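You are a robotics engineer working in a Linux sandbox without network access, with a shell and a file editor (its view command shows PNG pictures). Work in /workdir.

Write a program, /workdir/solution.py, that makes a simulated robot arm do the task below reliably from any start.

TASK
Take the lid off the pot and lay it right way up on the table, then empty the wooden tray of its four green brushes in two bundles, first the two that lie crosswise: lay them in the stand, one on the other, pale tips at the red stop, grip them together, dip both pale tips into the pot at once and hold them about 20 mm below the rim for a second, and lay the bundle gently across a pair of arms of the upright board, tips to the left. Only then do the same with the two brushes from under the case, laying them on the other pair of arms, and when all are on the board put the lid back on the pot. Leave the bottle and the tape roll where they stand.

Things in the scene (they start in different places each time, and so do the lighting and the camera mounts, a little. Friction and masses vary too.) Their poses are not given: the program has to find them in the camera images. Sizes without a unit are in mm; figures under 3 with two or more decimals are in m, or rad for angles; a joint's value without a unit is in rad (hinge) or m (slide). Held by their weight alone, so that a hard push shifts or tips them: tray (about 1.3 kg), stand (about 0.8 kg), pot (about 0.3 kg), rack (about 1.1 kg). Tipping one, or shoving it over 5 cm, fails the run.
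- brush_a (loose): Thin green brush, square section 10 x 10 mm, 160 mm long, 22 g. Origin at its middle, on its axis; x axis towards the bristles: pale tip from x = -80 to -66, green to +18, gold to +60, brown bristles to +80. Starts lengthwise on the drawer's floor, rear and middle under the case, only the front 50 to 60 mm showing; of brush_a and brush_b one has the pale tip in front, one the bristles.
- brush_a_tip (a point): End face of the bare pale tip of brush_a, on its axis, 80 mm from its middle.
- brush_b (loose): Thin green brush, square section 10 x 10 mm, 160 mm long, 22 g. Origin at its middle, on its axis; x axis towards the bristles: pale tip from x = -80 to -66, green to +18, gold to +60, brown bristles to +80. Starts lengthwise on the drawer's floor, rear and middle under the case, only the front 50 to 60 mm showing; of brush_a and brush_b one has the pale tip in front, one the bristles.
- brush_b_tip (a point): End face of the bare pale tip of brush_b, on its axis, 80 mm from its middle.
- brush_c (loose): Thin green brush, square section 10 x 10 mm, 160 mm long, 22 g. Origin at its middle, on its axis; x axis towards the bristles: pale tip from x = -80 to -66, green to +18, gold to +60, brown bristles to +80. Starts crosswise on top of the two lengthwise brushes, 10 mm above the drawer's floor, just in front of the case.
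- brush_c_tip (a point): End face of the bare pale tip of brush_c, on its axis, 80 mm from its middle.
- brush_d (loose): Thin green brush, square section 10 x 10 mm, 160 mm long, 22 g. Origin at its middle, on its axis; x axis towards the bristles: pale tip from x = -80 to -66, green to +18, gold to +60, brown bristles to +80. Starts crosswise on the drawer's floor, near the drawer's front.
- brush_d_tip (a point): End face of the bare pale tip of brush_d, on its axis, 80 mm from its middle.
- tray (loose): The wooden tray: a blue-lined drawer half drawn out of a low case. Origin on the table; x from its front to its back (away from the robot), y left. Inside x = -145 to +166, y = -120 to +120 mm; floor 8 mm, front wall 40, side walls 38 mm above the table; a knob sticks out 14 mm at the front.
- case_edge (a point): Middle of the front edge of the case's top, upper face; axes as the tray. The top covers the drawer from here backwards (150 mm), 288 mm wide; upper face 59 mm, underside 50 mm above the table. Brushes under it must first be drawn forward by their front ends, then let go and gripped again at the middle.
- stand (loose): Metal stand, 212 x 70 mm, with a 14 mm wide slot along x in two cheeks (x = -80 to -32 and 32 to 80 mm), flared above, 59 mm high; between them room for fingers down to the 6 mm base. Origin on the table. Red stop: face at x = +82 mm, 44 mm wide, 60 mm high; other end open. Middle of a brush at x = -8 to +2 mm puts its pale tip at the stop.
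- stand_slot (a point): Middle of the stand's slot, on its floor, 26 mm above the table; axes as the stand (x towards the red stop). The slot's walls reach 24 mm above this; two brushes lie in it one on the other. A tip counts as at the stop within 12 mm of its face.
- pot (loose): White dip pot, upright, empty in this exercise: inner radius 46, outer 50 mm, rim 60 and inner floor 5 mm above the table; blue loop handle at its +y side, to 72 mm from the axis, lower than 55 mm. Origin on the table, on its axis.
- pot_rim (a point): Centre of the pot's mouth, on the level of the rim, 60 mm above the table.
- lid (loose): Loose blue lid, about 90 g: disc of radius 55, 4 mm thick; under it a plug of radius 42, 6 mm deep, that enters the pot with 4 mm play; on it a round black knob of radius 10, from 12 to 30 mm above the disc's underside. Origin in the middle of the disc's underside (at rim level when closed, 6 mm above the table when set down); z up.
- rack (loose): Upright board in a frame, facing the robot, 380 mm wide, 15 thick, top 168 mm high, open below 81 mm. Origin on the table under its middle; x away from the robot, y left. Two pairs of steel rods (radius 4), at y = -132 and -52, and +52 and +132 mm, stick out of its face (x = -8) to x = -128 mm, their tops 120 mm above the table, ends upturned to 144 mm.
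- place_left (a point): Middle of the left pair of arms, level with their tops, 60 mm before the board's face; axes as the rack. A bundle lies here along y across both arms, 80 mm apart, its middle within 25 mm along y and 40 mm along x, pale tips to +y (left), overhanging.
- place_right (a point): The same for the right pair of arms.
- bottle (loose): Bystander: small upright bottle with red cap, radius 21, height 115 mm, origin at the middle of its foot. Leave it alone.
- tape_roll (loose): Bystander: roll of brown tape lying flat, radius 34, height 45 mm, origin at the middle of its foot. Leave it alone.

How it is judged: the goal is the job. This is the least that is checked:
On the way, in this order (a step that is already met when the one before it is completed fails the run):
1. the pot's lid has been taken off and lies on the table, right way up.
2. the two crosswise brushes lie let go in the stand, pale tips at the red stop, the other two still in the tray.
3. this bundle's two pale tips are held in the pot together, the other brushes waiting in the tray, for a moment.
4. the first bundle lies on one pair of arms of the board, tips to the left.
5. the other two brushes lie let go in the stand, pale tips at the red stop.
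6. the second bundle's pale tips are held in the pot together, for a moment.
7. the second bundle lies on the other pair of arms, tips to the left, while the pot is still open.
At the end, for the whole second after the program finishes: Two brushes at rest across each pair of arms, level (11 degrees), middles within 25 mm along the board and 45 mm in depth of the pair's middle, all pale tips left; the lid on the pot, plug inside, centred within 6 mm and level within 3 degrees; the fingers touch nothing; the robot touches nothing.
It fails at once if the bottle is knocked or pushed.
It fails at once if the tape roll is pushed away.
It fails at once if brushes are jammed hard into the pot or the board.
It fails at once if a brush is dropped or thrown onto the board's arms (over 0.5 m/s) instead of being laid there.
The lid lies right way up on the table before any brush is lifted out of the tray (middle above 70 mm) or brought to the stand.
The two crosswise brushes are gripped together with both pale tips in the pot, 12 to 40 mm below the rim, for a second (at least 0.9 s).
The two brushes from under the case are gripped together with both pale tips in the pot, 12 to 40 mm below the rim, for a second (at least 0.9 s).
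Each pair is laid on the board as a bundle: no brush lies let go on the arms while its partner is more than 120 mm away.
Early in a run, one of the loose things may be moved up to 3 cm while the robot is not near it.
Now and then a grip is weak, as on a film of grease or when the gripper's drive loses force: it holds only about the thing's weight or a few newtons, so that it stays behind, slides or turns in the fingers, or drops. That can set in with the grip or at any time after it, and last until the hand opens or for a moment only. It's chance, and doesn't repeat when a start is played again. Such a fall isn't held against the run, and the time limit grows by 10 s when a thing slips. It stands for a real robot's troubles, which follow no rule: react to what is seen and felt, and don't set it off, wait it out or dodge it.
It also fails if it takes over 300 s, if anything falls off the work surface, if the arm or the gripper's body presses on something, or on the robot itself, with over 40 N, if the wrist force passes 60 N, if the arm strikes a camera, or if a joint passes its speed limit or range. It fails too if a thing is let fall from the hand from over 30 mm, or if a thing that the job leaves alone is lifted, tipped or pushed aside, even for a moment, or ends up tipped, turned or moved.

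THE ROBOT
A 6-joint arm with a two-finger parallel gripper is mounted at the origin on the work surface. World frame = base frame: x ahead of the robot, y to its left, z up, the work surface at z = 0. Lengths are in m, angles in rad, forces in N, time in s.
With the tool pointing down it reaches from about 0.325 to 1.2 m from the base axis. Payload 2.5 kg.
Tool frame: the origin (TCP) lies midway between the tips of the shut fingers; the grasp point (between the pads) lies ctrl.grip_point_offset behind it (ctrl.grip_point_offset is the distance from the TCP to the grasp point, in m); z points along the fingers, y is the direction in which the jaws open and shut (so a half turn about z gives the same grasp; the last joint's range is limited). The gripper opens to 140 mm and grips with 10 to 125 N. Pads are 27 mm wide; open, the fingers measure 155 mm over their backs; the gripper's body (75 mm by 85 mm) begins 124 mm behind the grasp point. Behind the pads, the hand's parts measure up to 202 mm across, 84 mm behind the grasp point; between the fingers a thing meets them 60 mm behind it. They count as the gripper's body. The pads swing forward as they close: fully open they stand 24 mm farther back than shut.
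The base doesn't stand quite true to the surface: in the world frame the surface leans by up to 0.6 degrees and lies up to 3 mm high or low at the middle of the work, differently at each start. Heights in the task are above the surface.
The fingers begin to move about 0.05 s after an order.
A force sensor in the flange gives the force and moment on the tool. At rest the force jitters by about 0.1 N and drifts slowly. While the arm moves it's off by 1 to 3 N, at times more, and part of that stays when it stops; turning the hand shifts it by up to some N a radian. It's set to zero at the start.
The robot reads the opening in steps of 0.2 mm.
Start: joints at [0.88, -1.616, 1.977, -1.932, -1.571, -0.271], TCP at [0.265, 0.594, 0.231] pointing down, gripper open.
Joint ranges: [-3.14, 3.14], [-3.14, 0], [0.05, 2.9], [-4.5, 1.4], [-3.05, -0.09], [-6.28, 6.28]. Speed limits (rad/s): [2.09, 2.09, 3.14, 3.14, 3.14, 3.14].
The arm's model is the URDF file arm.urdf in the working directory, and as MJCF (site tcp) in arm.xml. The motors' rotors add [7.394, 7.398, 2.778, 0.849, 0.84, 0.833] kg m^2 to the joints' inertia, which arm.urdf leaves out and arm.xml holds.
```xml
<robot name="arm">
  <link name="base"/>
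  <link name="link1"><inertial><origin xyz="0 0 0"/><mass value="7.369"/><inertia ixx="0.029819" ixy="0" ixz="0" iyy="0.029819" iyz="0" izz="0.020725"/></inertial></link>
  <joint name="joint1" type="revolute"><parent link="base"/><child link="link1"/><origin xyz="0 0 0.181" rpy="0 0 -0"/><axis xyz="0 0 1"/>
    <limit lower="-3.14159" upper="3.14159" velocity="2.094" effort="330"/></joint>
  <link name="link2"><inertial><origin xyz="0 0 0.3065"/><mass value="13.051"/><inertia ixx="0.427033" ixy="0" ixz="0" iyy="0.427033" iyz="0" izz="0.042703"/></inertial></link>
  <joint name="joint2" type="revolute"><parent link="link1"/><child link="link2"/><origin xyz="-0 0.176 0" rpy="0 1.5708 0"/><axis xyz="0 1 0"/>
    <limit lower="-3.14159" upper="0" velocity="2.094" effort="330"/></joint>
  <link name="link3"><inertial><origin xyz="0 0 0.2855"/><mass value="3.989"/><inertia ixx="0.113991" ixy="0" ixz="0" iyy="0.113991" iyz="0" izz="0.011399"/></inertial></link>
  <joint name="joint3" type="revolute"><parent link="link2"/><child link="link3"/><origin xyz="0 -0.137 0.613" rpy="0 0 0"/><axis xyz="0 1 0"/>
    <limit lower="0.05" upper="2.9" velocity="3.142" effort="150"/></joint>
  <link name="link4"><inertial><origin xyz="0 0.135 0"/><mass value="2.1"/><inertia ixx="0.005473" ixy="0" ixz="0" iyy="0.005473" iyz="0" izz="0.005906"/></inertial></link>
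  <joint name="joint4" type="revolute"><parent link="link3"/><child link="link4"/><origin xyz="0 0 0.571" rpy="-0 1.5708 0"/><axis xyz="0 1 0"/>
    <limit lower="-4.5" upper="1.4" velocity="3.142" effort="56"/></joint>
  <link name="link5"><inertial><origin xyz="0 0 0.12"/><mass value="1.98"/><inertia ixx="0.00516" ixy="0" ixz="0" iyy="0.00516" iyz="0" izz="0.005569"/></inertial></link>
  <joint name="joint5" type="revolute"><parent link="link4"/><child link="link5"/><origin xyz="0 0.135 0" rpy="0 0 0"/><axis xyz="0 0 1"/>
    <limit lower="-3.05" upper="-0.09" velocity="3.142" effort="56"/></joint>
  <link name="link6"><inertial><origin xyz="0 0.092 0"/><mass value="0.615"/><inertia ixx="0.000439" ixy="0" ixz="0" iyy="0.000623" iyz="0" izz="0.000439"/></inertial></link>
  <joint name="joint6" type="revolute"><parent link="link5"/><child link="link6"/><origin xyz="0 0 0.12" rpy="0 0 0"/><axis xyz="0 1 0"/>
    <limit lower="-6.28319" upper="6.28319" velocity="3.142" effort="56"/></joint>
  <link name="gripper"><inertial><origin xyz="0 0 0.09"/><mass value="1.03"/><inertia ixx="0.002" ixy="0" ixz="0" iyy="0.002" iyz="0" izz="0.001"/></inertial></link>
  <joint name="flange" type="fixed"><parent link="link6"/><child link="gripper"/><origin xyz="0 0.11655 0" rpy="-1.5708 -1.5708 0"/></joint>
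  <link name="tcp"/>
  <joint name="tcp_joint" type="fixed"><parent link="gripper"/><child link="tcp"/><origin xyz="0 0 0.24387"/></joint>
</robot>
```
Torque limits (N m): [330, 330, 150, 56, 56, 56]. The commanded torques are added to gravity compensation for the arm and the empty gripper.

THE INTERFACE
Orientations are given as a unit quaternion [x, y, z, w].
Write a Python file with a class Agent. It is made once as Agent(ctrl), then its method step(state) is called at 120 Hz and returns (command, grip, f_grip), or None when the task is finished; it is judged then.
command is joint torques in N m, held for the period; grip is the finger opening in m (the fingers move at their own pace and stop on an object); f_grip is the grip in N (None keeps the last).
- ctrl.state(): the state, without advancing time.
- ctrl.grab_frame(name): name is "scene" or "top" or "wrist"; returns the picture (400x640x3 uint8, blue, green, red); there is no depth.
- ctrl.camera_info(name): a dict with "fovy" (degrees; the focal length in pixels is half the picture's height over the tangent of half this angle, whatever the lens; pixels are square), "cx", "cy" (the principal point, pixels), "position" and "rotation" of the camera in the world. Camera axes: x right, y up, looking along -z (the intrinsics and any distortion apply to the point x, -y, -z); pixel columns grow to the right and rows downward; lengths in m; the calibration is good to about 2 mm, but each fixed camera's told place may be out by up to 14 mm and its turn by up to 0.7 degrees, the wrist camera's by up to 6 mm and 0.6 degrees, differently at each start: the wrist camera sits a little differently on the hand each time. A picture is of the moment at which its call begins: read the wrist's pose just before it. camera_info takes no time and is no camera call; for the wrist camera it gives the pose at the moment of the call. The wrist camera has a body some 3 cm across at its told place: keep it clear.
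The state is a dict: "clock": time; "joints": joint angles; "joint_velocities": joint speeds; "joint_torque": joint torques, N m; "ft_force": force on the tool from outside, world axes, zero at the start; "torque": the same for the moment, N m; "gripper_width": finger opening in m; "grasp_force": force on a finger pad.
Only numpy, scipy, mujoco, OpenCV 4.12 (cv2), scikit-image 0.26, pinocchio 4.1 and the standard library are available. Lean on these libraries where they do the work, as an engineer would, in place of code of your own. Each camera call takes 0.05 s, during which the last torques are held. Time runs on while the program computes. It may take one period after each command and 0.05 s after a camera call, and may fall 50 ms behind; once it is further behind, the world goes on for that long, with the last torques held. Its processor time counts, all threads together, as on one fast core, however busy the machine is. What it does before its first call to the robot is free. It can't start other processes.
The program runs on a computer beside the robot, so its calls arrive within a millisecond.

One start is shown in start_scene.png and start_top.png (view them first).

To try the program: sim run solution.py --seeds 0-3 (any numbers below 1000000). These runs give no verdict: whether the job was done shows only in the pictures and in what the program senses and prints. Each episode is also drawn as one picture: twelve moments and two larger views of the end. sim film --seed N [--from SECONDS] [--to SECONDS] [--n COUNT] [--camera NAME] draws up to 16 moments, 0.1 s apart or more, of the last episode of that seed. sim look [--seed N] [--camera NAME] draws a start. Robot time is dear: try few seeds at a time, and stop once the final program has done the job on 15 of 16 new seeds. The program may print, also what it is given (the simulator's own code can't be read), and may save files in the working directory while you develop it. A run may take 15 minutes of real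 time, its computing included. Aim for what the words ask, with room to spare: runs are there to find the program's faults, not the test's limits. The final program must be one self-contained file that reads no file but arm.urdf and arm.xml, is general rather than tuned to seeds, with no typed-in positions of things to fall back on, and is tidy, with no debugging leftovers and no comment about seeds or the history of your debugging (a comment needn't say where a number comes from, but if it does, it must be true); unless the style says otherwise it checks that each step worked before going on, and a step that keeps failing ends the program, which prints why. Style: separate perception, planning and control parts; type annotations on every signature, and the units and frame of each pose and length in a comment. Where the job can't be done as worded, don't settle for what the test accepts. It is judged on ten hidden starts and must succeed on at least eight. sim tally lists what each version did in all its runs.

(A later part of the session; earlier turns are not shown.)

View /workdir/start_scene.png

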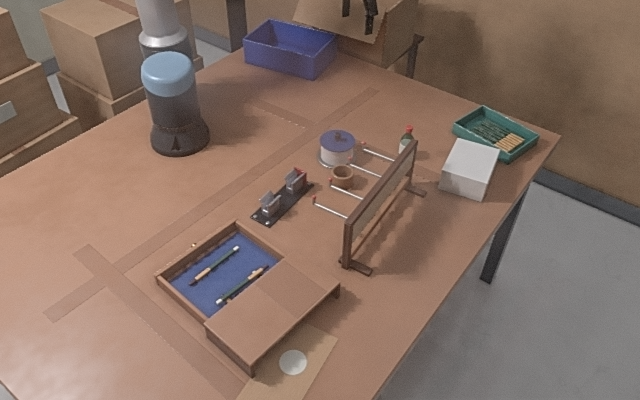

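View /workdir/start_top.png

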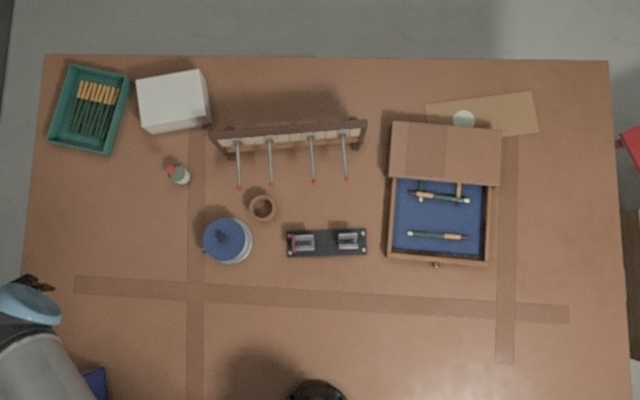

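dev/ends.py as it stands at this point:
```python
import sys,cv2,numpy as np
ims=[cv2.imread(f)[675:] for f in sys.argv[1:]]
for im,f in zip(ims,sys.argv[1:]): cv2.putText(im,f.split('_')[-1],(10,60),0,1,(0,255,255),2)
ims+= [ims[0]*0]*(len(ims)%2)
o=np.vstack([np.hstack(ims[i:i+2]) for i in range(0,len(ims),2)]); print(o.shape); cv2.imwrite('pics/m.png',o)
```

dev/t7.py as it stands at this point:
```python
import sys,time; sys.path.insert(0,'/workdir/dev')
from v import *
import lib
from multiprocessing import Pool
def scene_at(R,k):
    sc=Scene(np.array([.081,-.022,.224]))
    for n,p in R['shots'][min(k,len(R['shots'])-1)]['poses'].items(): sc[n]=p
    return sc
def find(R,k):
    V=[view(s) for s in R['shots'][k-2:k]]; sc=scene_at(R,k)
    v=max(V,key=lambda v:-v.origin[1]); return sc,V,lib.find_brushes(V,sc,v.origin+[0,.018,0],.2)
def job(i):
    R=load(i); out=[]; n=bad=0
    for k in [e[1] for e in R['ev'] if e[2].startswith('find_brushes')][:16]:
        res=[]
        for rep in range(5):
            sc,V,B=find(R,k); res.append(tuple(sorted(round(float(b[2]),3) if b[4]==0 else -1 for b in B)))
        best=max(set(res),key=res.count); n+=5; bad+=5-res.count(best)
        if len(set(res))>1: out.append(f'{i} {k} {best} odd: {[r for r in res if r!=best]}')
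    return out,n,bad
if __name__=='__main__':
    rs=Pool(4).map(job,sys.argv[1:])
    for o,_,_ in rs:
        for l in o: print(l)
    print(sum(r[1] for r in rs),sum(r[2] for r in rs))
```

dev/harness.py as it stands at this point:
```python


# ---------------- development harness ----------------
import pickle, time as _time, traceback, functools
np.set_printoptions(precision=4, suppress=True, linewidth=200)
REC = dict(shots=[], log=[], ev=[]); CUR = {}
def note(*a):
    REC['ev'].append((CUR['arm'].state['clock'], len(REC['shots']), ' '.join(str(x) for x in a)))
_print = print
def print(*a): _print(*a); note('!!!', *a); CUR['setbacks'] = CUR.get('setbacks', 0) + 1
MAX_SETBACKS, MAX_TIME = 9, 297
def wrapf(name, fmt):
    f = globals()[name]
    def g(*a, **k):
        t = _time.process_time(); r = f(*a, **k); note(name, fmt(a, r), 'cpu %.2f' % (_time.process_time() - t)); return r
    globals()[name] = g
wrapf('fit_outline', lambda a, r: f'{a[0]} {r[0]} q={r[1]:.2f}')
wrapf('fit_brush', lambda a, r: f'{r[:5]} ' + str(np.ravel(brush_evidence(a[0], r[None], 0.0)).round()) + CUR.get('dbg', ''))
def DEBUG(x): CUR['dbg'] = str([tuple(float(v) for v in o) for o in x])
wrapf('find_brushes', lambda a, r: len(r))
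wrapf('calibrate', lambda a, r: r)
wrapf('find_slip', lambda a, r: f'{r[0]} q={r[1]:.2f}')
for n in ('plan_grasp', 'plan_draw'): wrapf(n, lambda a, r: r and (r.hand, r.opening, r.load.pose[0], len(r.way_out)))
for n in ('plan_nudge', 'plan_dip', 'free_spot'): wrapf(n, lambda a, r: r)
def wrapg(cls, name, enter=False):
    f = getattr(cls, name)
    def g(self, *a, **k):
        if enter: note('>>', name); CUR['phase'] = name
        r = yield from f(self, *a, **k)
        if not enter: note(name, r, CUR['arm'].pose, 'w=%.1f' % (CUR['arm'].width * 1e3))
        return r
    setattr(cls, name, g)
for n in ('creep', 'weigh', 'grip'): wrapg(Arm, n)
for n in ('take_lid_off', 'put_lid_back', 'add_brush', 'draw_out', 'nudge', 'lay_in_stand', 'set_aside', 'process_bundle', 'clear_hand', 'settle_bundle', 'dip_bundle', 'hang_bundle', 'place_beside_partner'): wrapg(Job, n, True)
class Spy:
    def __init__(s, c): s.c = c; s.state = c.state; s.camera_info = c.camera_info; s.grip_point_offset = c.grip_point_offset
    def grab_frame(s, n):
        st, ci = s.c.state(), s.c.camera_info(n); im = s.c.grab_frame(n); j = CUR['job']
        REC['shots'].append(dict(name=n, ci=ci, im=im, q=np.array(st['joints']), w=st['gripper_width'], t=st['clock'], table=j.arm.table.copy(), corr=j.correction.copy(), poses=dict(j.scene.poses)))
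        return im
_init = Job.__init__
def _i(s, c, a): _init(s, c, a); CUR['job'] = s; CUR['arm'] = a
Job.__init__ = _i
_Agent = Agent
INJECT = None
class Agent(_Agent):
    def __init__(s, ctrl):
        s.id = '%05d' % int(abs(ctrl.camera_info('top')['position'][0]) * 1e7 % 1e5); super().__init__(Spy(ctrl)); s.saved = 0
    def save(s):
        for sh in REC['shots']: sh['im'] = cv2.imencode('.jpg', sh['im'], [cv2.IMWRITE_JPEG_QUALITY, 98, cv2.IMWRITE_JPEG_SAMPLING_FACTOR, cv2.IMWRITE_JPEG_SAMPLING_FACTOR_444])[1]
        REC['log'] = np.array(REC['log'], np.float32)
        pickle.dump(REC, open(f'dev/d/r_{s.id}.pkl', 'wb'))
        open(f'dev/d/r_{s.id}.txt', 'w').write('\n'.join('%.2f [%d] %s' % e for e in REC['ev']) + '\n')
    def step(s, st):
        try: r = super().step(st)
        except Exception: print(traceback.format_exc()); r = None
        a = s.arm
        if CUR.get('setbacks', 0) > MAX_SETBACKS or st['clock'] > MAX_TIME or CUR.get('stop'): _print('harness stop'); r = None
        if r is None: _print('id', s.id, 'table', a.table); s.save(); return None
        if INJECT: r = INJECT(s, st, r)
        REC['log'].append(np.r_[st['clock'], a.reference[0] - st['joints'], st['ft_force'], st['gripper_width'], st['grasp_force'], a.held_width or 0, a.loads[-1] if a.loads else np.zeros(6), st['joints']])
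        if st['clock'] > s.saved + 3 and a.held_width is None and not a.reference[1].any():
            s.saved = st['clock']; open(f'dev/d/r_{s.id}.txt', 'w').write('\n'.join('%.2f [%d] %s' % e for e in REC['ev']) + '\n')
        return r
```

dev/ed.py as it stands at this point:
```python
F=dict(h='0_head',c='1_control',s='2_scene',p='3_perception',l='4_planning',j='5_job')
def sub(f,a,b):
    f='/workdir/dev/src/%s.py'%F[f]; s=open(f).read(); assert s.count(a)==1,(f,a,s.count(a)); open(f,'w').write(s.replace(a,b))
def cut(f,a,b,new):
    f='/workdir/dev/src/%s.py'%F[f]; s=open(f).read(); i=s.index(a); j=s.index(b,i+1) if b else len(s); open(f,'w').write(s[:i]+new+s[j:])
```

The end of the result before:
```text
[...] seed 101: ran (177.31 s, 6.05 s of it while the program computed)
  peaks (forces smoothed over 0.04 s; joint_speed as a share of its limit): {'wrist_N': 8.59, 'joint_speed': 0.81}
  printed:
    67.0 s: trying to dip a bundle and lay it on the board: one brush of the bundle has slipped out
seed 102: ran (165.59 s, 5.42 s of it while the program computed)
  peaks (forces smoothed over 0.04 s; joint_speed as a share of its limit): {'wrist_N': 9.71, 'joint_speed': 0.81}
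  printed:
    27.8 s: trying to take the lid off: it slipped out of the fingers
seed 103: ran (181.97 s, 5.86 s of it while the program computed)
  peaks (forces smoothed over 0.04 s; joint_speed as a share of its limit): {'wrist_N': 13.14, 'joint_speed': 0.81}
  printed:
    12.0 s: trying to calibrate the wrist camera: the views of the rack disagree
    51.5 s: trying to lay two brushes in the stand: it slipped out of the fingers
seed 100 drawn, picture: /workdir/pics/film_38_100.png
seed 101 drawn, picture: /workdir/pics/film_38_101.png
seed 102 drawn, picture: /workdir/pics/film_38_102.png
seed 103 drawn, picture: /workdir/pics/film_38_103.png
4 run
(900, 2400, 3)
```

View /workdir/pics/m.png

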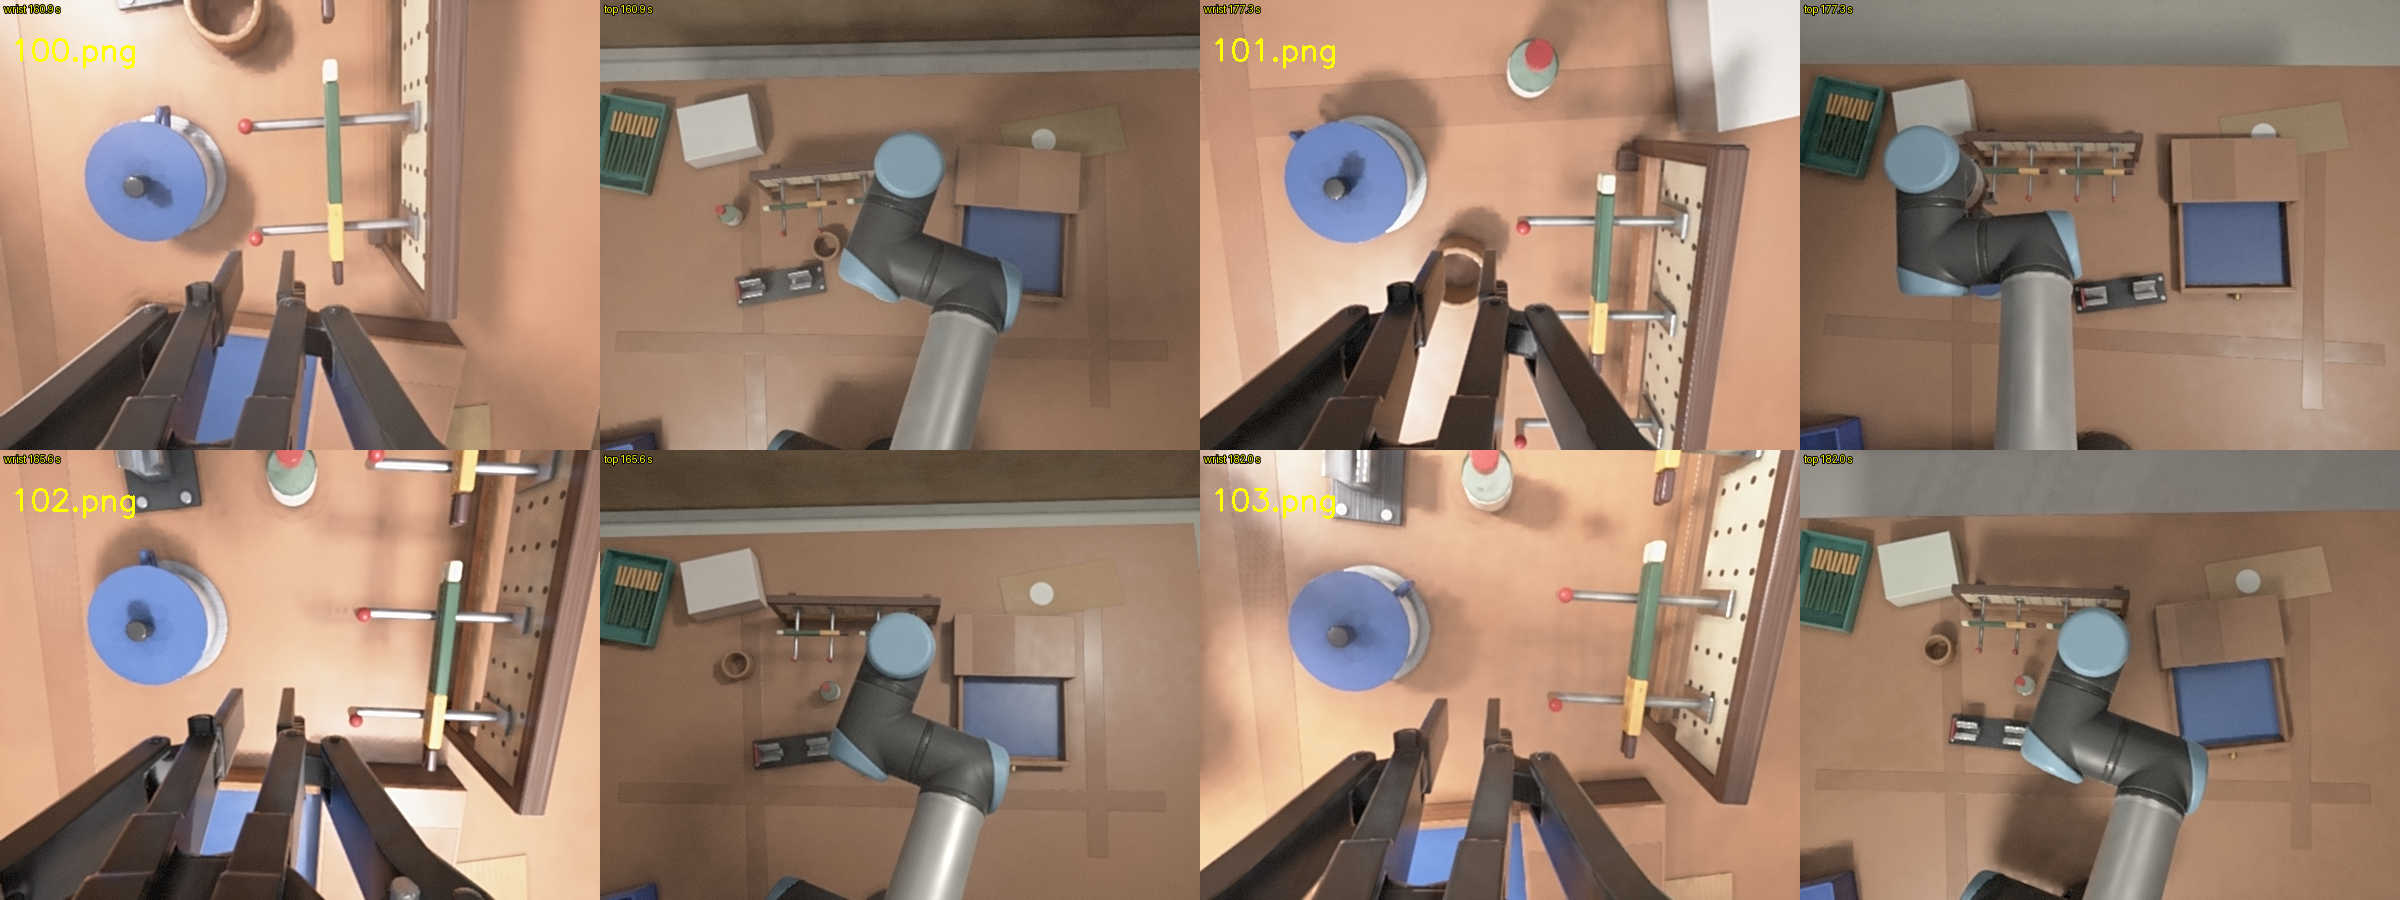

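```bash
cd /workdir && sim tally | tail -2; sim film --seed 100 --from 68 --to 80 --n 16 --camera wrist; cp pics/$(ls -t pics | head -1) pics/m1.png; sim run solution.py --seeds 104-107; python3 dev/ends.py $(ls -t pics/film_*_10[4-7].png | head -4 | sort)
```

View /workdir/pics/m1.png

View /workdir/pics/m.png

```text
version 14, dev/runi.py: 2 runs, on seeds 10-11; peak wrist force 13 N, highest fall 22 mm, largest shift of a thing to be left alone 0 mm
version 15, solution.py as it stands: 4 runs, on seeds 100-103; peak wrist force 13 N, highest fall 10 mm, largest shift of a thing to be left alone 0 mm
picture: /workdir/pics/part_2_100.png
seed 104: ran (152.74 s, 5.15 s of it while the program computed)
  peaks (forces smoothed over 0.04 s; joint_speed as a share of its limit): {'wrist_N': 9.78, 'joint_speed': 0.8}
seed 105: ran (167.68 s, 5.13 s of it while the program computed)
  peaks (forces smoothed over 0.04 s; joint_speed as a share of its limit): {'wrist_N': 10.81, 'joint_speed': 0.8}
  printed:
    153.0 s: trying to put the lid back: it slipped out of the fingers
seed 106: ran (172.25 s, 5.59 s of it while the program computed)
  peaks (forces smoothed over 0.04 s; joint_speed as a share of its limit): {'wrist_N': 9.95, 'joint_speed': 0.8}
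  printed:
    11.9 s: trying to calibrate the wrist camera: the views of the rack disagree
seed 107: ran (154.34 s, 5.46 s of it while the program computed)
  peaks (forces smoothed over 0.04 s; joint_speed as a share of its limit): {'wrist_N': 10.47, 'joint_speed': 0.8}
seed 104 drawn, picture: /workdir/pics/film_42_104.png
seed 105 drawn, picture: /workdir/pics/film_42_105.png
seed 106 drawn, picture: /workdir/pics/film_42_106.png
seed 107 drawn, picture: /workdir/pics/film_42_107.png
4 run
(900, 2400, 3)
```

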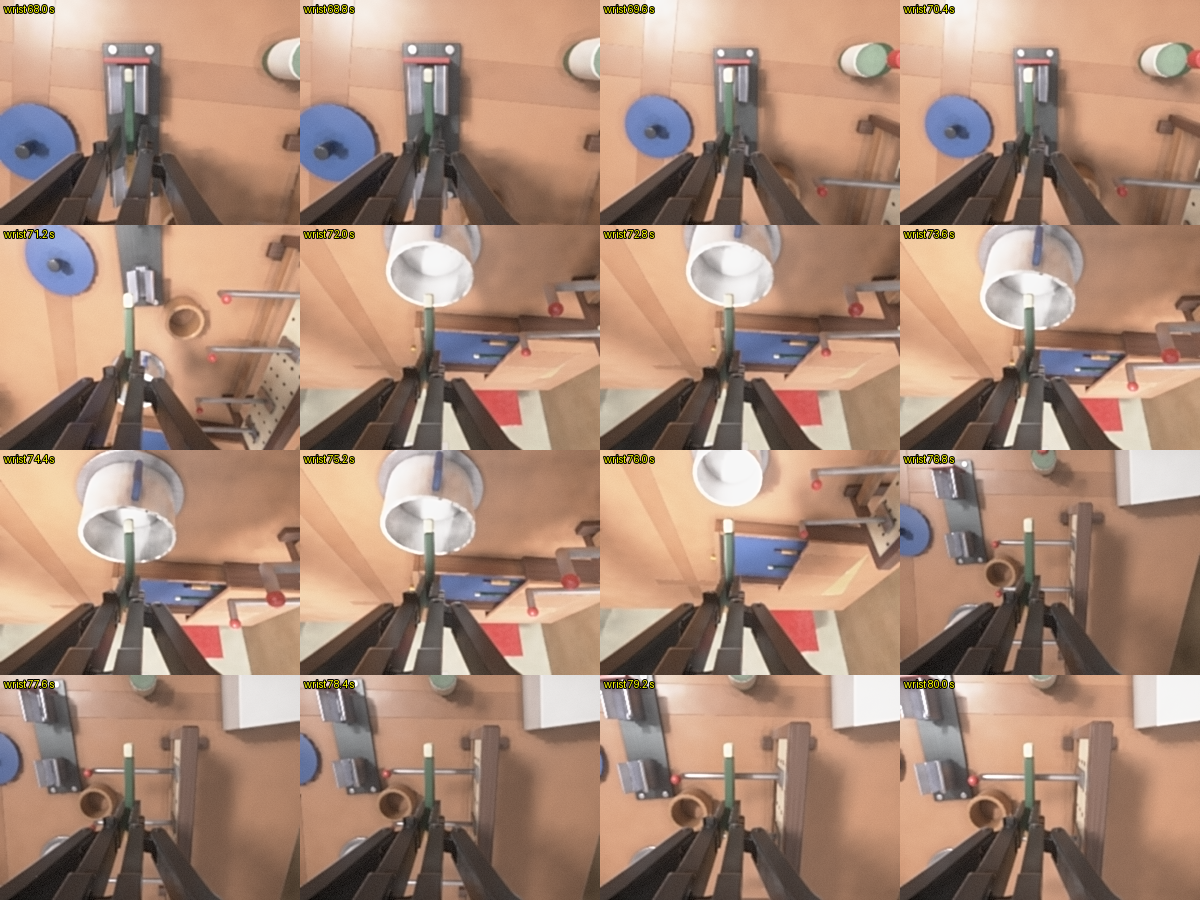

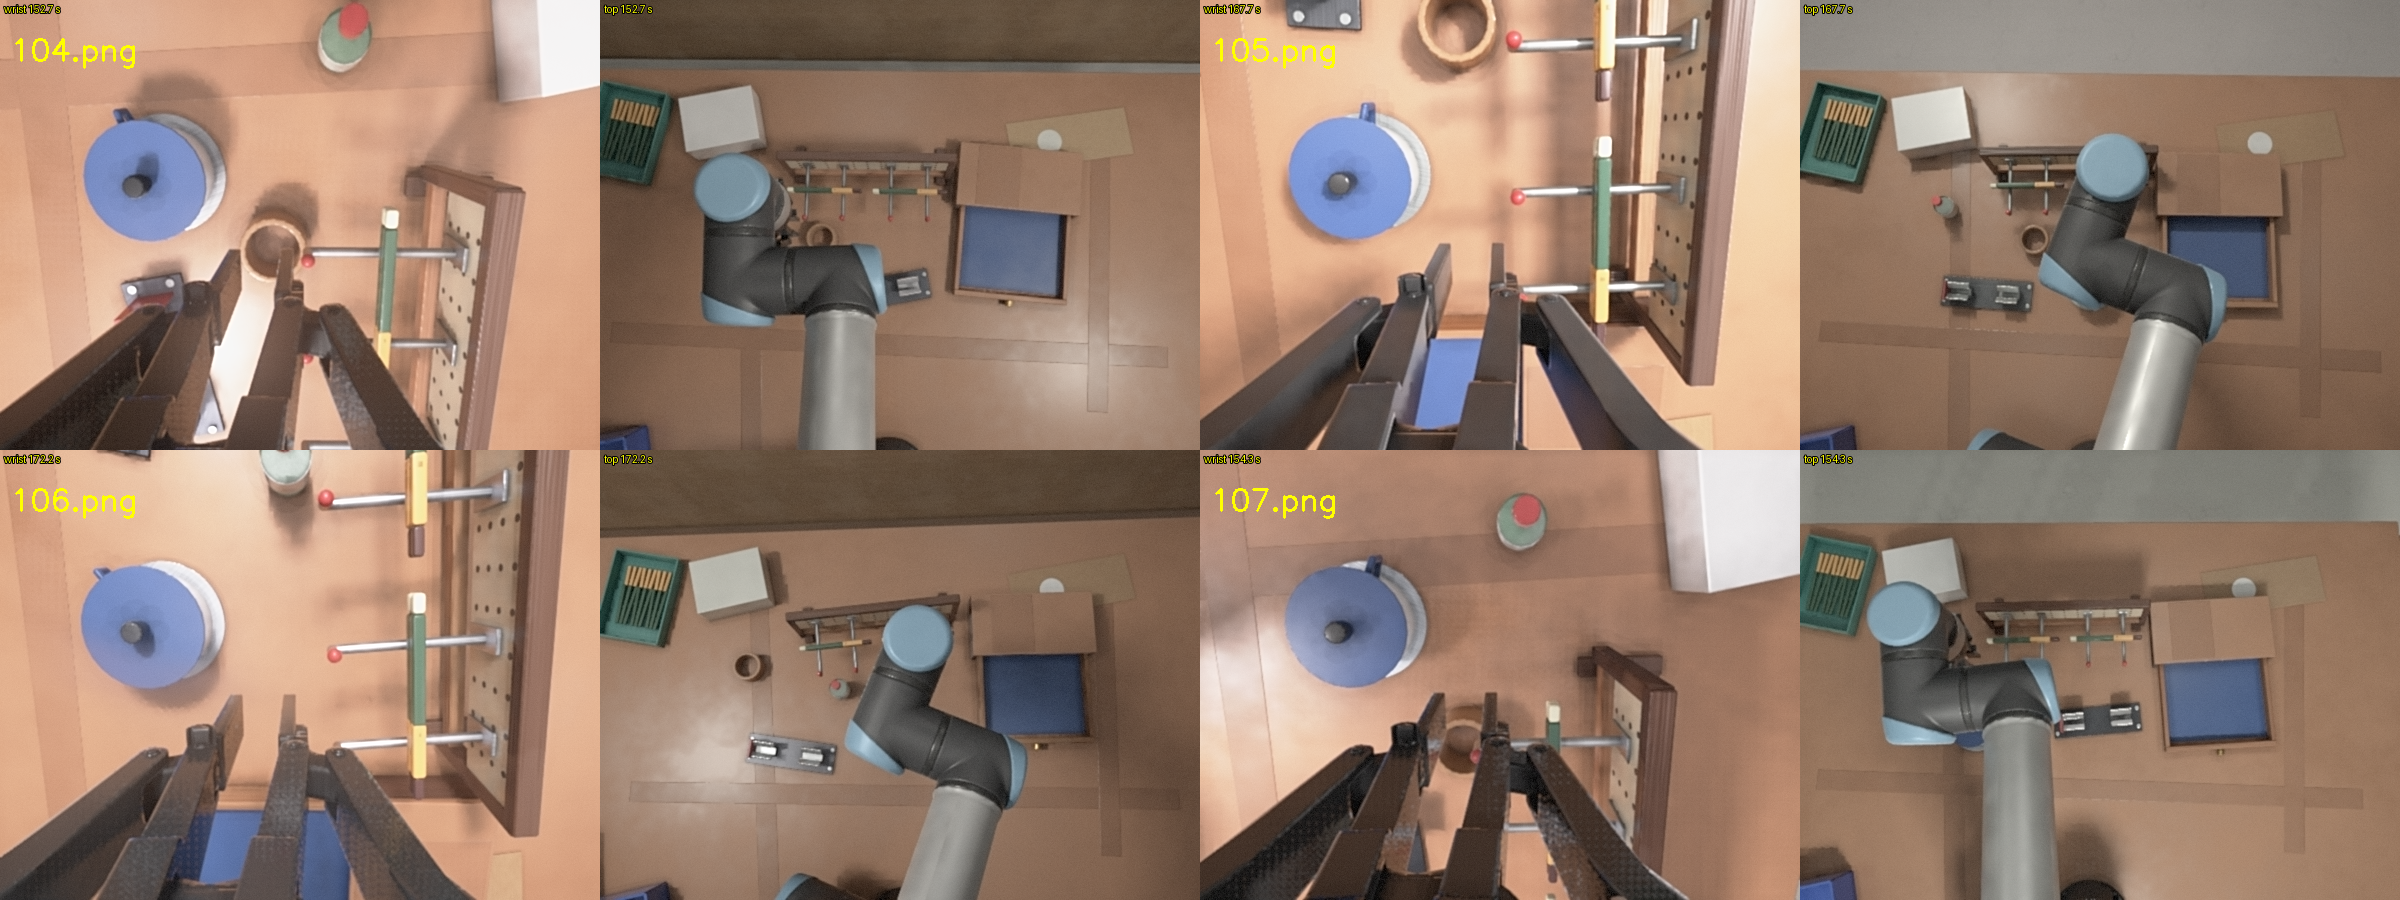

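```bash
cd /workdir && sim run solution.py --seeds 108-111; python3 dev/ends.py $(ls pics/film_*_{108,109,110,111}.png); sim tally | tail -1
```

View /workdir/pics/m.png

```text
seed 108: ran (131.12 s, 6.79 s of it while the program computed)
  peaks (forces smoothed over 0.04 s; joint_speed as a share of its limit): {'wrist_N': 8.61, 'joint_speed': 0.81}
  printed:
    84.6 s: trying to lay two brushes in the stand: there is no room to grip the brush's front end
    109.7 s: trying to lay two brushes in the stand: there is no room to grip the brush's front end
    114.5 s: trying to lay two brushes in the stand: there is no room to grip the brush's front end
    119.4 s: trying to lay two brushes in the stand: there is no room to grip the brush's front end
    124.4 s: trying to lay two brushes in the stand: there is no room to grip the brush's front end
    129.2 s: trying to lay two brushes in the stand: there is no room to grip the brush's front end
    giving up: could not lay two brushes in the stand in 6 tries
seed 109: ran (178.29 s, 5.76 s of it while the program computed)
  peaks (forces smoothed over 0.04 s; joint_speed as a share of its limit): {'wrist_N': 10.98, 'joint_speed': 0.8}
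  printed:
    67.9 s: trying to dip a bundle and lay it on the board: one brush of the bundle has slipped out
seed 110: ran (182.92 s, 5.89 s of it while the program computed)
  peaks (forces smoothed over 0.04 s; joint_speed as a share of its limit): {'wrist_N': 9.8, 'joint_speed': 0.8}
  printed:
    11.6 s: trying to calibrate the wrist camera: the views of the rack disagree
    68.0 s: trying to lay two brushes in the stand: it slipped out of the fingers
seed 111: ran (153.05 s, 5.08 s of it while the program computed)
  peaks (forces smoothed over 0.04 s; joint_speed as a share of its limit): {'wrist_N': 11.15, 'joint_speed': 0.81}
seed 108 drawn, picture: /workdir/pics/film_46_108.png
seed 109 drawn, picture: /workdir/pics/film_46_109.png
seed 110 drawn, picture: /workdir/pics/film_46_110.png
seed 111 drawn, picture: /workdir/pics/film_46_111.png
4 run
(900, 2400, 3)
version 15, solution.py as it stands: 12 runs, on seeds 100-111; peak wrist force 13 N, highest fall 17 mm, largest shift of a thing to be left alone 0 mm
```

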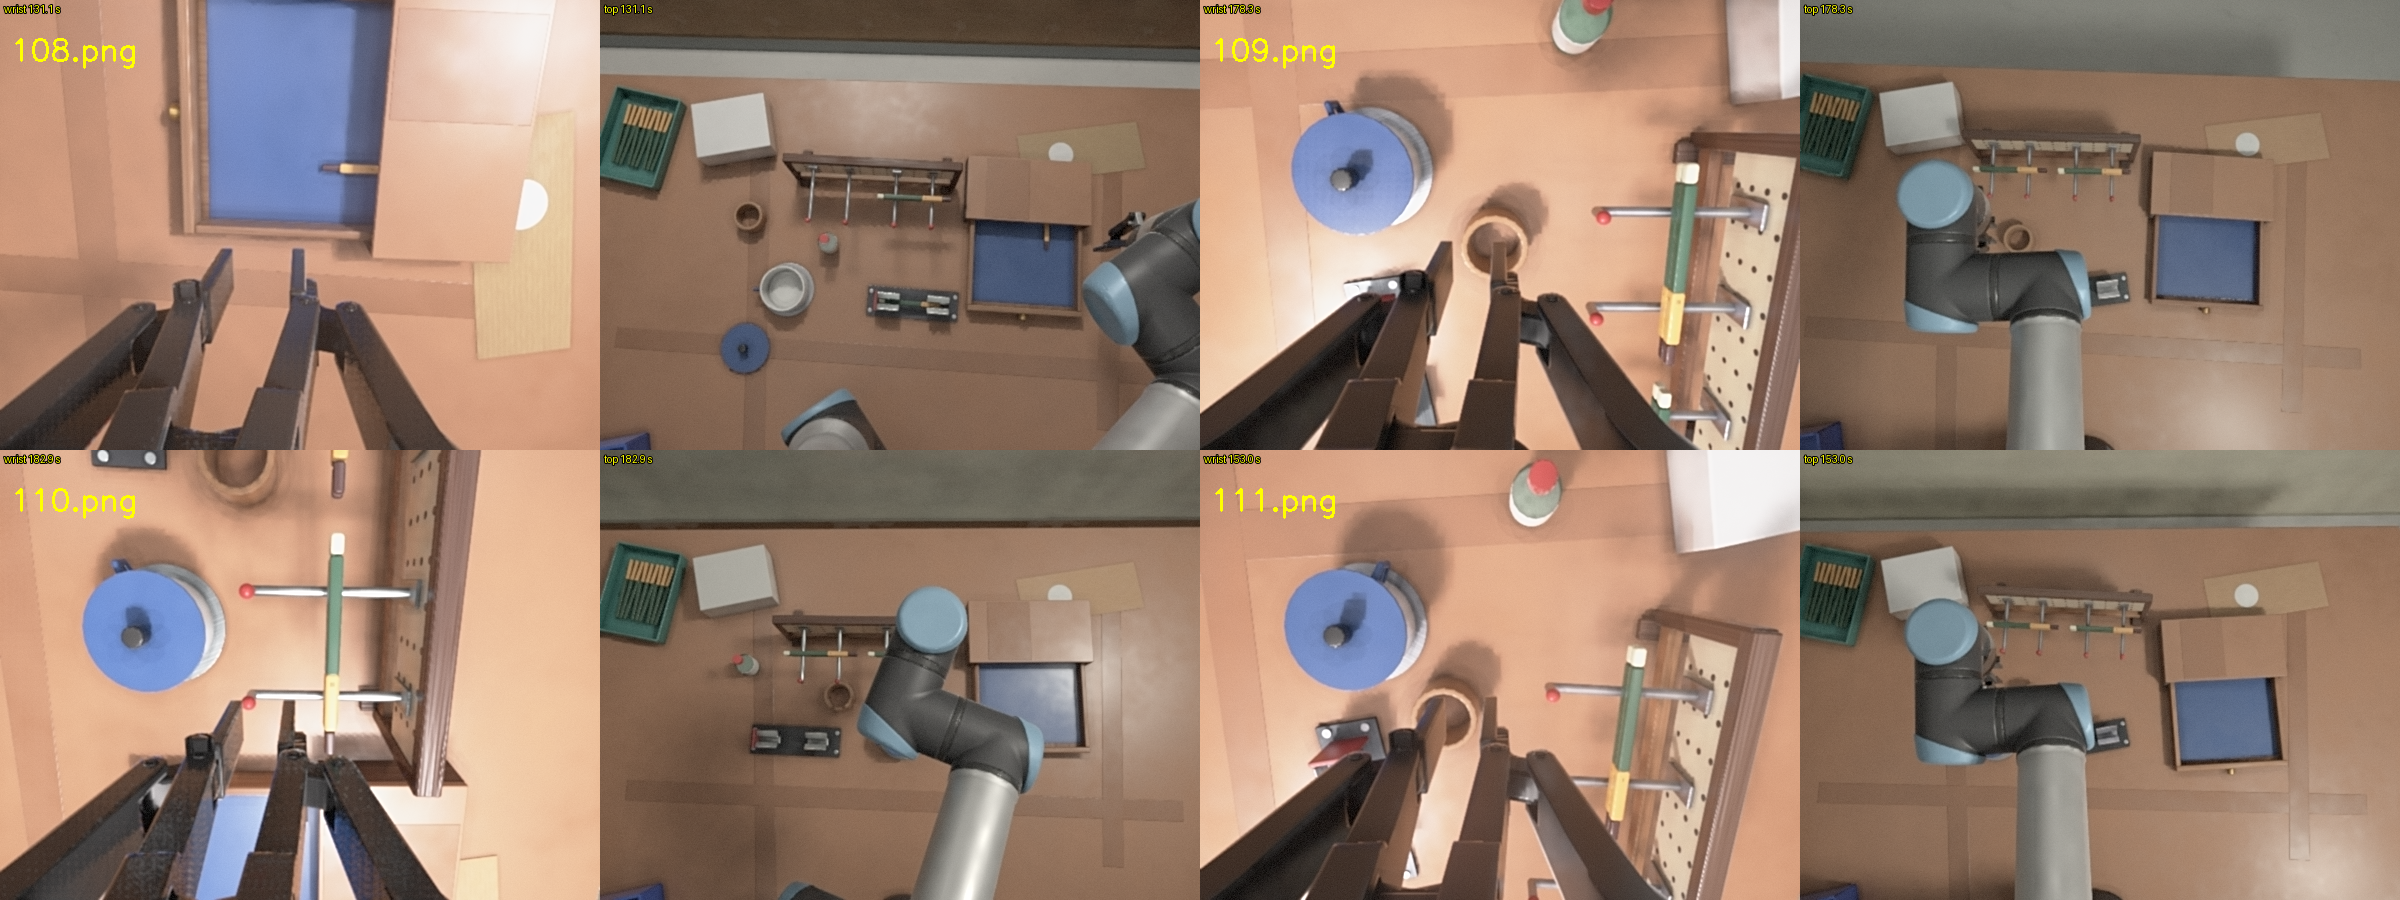

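```bash
cd /workdir && sed 's/^MAX_SETBACKS, MAX_TIME = 9, 297/MAX_SETBACKS, MAX_TIME = 1, 112/' dev/run.py > dev/runs.py; sim run dev/runs.py --seeds 108 | tee dev/out.txt; i=$(grep -oP '^\s+id \K\d+' dev/out.txt); awk '$1>30' dev/d/r_$i.txt | grep -E "tray|fit_brush|plan_|!!!|>>" | cut -c1-170
```

```text
seed 108: ran (110.28 s, 4.97 s of it while the program computed)
  peaks (forces smoothed over 0.04 s; joint_speed as a share of its limit): {'wrist_N': 8.25, 'joint_speed': 0.81}
  printed:
    103.8 s: trying to lay two brushes in the stand: there is no room to grip the brush's front end
    108.7 s: trying to lay two brushes in the stand: there is no room to grip the brush's front end
    harness stop
    id 05239 table [ 0.      0.     -0.0022  0.     -0.007   0.0045]
seed 108 drawn, picture: /workdir/pics/film_47_108.png
1 run
32.83 [12] >> process_bundle
35.07 [14] fit_brush [ 0.4705 -0.2811  0.013  -1.7187  0.    ] [33. 37.] cpu 0.10
35.30 [14] >> add_brush
36.78 [16] fit_outline tray [ 0.5659 -0.2941  0.     -0.0422  0.      0.    ] q=0.30 cpu 0.05
36.94 [16] fit_brush [ 0.4705 -0.2813  0.013  -1.7144  0.    ] [120. 146.] cpu 0.10
36.94 [16] fit_brush [ 0.572  -0.2825  0.023   1.5196  0.    ] [108. 144.] cpu 0.10
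36.94 [16] fit_brush [ 0.6376 -0.25    0.013   0.0009  0.    ] [25. 49.] cpu 0.10
36.94 [16] fit_brush [ 0.6353 -0.3494  0.023   3.0692  0.    ] [21. 37.] cpu 0.10
37.50 [16] plan_grasp (array([ 0.572 , -0.2825,  0.02  ,  4.6612,  0.    ,  0.    ]), 0.024, np.float64(-5.551115123125783e-17), 1) cpu 0.01
42.38 [16] >> lay_in_stand
49.75 [19] fit_brush [ 0.4204 -0.0375  0.031  -1.6203  0.    ] [54. 81.] cpu 0.11
49.75 [19] fit_brush [ 0.4708 -0.2809  0.013  -1.7182  0.    ] [33. 37.] cpu 0.08
49.75 [19] fit_brush [ 0.4235 -0.0605  0.041   1.5213  0.    ] [ 5. 30.] cpu 0.10
50.16 [19] >> add_brush
51.89 [21] fit_outline tray [ 0.5658 -0.293   0.     -0.0344  0.      0.    ] q=0.31 cpu 0.05
52.05 [21] fit_brush [ 0.4706 -0.2813  0.013  -1.7144  0.    ] [120. 146.] cpu 0.10
52.05 [21] fit_brush [ 0.6378 -0.2493  0.013   0.0159  0.    ] [40. 70.] cpu 0.10
52.05 [21] fit_brush [ 0.6346 -0.3501  0.013   3.0939  0.    ] [31. 55.] cpu 0.10
52.46 [21] plan_grasp (array([ 0.4706, -0.2813,  0.01  ,  1.4272,  0.    ,  0.    ]), 0.024, np.float64(-5.551115123125783e-17), 1) cpu 0.01
55.41 [21] >> lay_in_stand
60.64 [24] fit_brush [ 0.4214 -0.0369  0.041  -1.6182  0.    ] [70. 98.] cpu 0.07
60.64 [24] fit_brush [ 0.4179 -0.0239  0.031  -1.6182  0.    ] [2. 5.] cpu 0.06
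68.36 [29] >> dip_bundle
68.36 [29] plan_dip [0.4472 0.2055 0.0891 1.5708 0.8378 0.    ] cpu 0.02
71.33 [30] plan_dip [0.4472 0.2055 0.0891 1.5708 0.8378 0.    ] cpu 0.03
73.59 [31] >> hang_bundle
79.10 [32] >> settle_bundle
80.61 [34] fit_brush [ 0.6442 -0.0299  0.135  -1.5865  0.    ] [ 99. 140.] cpu 0.08
80.85 [34] >> process_bundle
82.34 [36] >> add_brush
83.82 [38] fit_outline tray [ 0.5655 -0.2935  0.     -0.0309  0.      0.    ] q=0.32 cpu 0.04
83.97 [38] fit_brush [ 0.6381 -0.2493  0.013   0.0176  0.    ] [40. 70.] cpu 0.10
83.97 [38] fit_brush [ 0.6343 -0.3488  0.013   3.1307  0.    ] [30. 55.] cpu 0.09
84.32 [38] >> draw_out
84.32 [38] plan_draw (array([ 0.5741, -0.2504,  0.01  ,  3.1592,  0.    ,  0.    ]), 0.024, np.float64(-0.064), 1) cpu 0.01
90.98 [40] fit_outline tray [ 0.5662 -0.2932  0.     -0.0266  0.      0.    ] q=0.32 cpu 0.03
91.14 [40] fit_brush [ 0.518  -0.2456  0.013   0.0137  0.    ] [113. 146.] cpu 0.09
91.14 [40] fit_brush [ 0.6343 -0.3497  0.013   3.111   0.    ] [31. 56.] cpu 0.07
91.45 [40] plan_grasp (array([ 0.518 , -0.2456,  0.01  ,  3.1552,  0.    ,  0.    ]), 0.024, np.float64(-5.551115123125783e-17), 1) cpu 0.02
95.09 [40] >> lay_in_stand
101.28 [43] fit_brush [ 0.4203 -0.0374  0.031  -1.6205  0.    ] [54. 81.] cpu 0.10
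101.28 [43] fit_brush [ 0.4167 -0.0319  0.031  -1.6205  0.    ] [1. 2.] cpu 0.08
101.61 [43] >> add_brush
103.34 [45] fit_outline tray [ 0.566  -0.2923  0.     -0.0302  0.      0.    ] q=0.32 cpu 0.05
103.50 [45] fit_brush [ 0.6344 -0.3501  0.013   3.1045  0.    ] [30. 55.] cpu 0.09
103.77 [45] >> draw_out
103.77 [45] plan_draw None cpu 0.16
103.77 [45] !!! 103.8 s: trying to lay two brushes in the stand: there is no room to grip the brush's front end
103.77 [45] >> clear_hand
106.15 [47] fit_brush [ 0.4202 -0.0372  0.031  -1.6223  0.    ] [52. 81.] cpu 0.10
106.15 [47] fit_brush [ 0.4224 -0.0656  0.031   1.5193  0.    ] [ 5. 32.] cpu 0.10
106.47 [47] >> add_brush
108.21 [49] fit_outline tray [ 0.5662 -0.294   0.     -0.0427  0.      0.    ] q=0.33 cpu 0.03
108.37 [49] fit_brush [ 0.6347 -0.3501  0.013   3.1018  0.    ] [30. 55.] cpu 0.10
108.74 [49] >> draw_out
108.74 [49] plan_draw None cpu 0.19
108.74 [49] !!! 108.7 s: trying to lay two brushes in the stand: there is no room to grip the brush's front end
108.74 [49] >> clear_hand
```

```bash
cd /workdir && cat > dev/t9.py <<'E'
import sys; sys.path.insert(0,'/workdir/dev')
from t7 import *
R=load('05239'); k=45
sc,V,B=find(R,k); print(B, relative(sc['tray'],B[0]))
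for n in sc.poses: print(n,sc[n])
b=B[0]
for off in (0.064,0.072,0.054):
  for pitch in (0,.25,-.25):
    tips=[-off,0,TIP_LIFT-BRUSH_SIDE/2+0.013*abs(pitch)]
    hand=unwound(compose(compose(b,FLIP),make_pose(tips,0,pitch,0))); above=backed_off(hand,.06)
    res={}
    for n in list(sc.poses):
        s2=Scene(np.array([.081,-.022,.224])); s2.poses={n:sc[n]}
        c=(s2.clearance([hand],.024),s2.clearance(between([at_height(above,.19),above,hand]),.024))
        if min(c)<.01: res[n]=np.round(c,4)
    print(off,pitch,hand,res)
o=[]
for s,v in zip(R['shots'][k-2:k],V):
    im=cv2.resize(s['im'],None,fx=2,fy=2,interpolation=cv2.INTER_CUBIC); dots(im,v,'tray',sc['tray'],2); wire(im,v,b,SOLIDS['brush'],2); o.append(im)
sheet(o,1)
E
python3 dev/t9.py
```

View /workdir/pics/m.png

```text
[array([ 0.6344, -0.3499,  0.013 ,  3.1099,  0.    ,  0.    ])] [ 0.0701 -0.0555  0.013   3.14    0.      0.    ]
table [0. 0. 0. 0. 0. 0.]
rack [ 0.7126  0.0604  0.     -0.0245  0.      0.    ]
tray [ 0.566  -0.2923  0.     -0.0302  0.      0.    ]
stand [ 0.421  -0.0357  0.      1.5211  0.      0.    ]
lid [ 0.3103  0.346   0.0053  0.      0.0151 -0.0076]
bottle [0.5542 0.1612 0.     0.     0.     0.    ]
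tape [ 0.5924 -0.3862  0.      0.      0.      0.    ]
pot [0.4472 0.2584 0.     0.069  0.     0.    ]
0.064 0 [ 0.5705 -0.3479  0.01   -0.0317  0.      0.    ] {'tray': array([0.0024, 0.0024]), 'tape': array([-0.0165, -0.0165])}
0.064 0.25 [ 0.5705 -0.3479  0.0133 -0.0317  0.25    0.    ] {'tray': array([0.0023, 0.0023]), 'tape': array([-0.0174, -0.0174])}
0.064 -0.25 [ 0.5705 -0.3479  0.0133 -0.0317 -0.25    0.    ] {'tray': array([0.0023, 0.0023]), 'tape': array([-0.0161, -0.0161])}
0.072 0 [ 0.5625 -0.3476  0.01   -0.0317  0.      0.    ] {'tray': array([0.0024, 0.0024]), 'tape': array([-0.0107, -0.0107])}
0.072 0.25 [ 0.5625 -0.3476  0.0133 -0.0317  0.25    0.    ] {'tray': array([0.0023, 0.0023]), 'tape': array([-0.0168, -0.0168])}
0.072 -0.25 [ 0.5625 -0.3476  0.0133 -0.0317 -0.25    0.    ] {'tray': array([0.0023, 0.0023]), 'tape': array([-0.0103, -0.0103])}
0.054 0 [ 0.5804 -0.3482  0.01   -0.0317  0.      0.    ] {'tray': array([0.0024, 0.0024]), 'tape': array([-0.0174, -0.0174])}
0.054 0.25 [ 0.5804 -0.3482  0.0133 -0.0317  0.25    0.    ] {'tray': array([0.0023, 0.0023]), 'tape': array([-0.0182, -0.0182])}
0.054 -0.25 [ 0.5804 -0.3482  0.0133 -0.0317 -0.25    0.    ] {'tray': array([0.0023, 0.0023]), 'tape': array([-0.0174, -0.0174])}
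```

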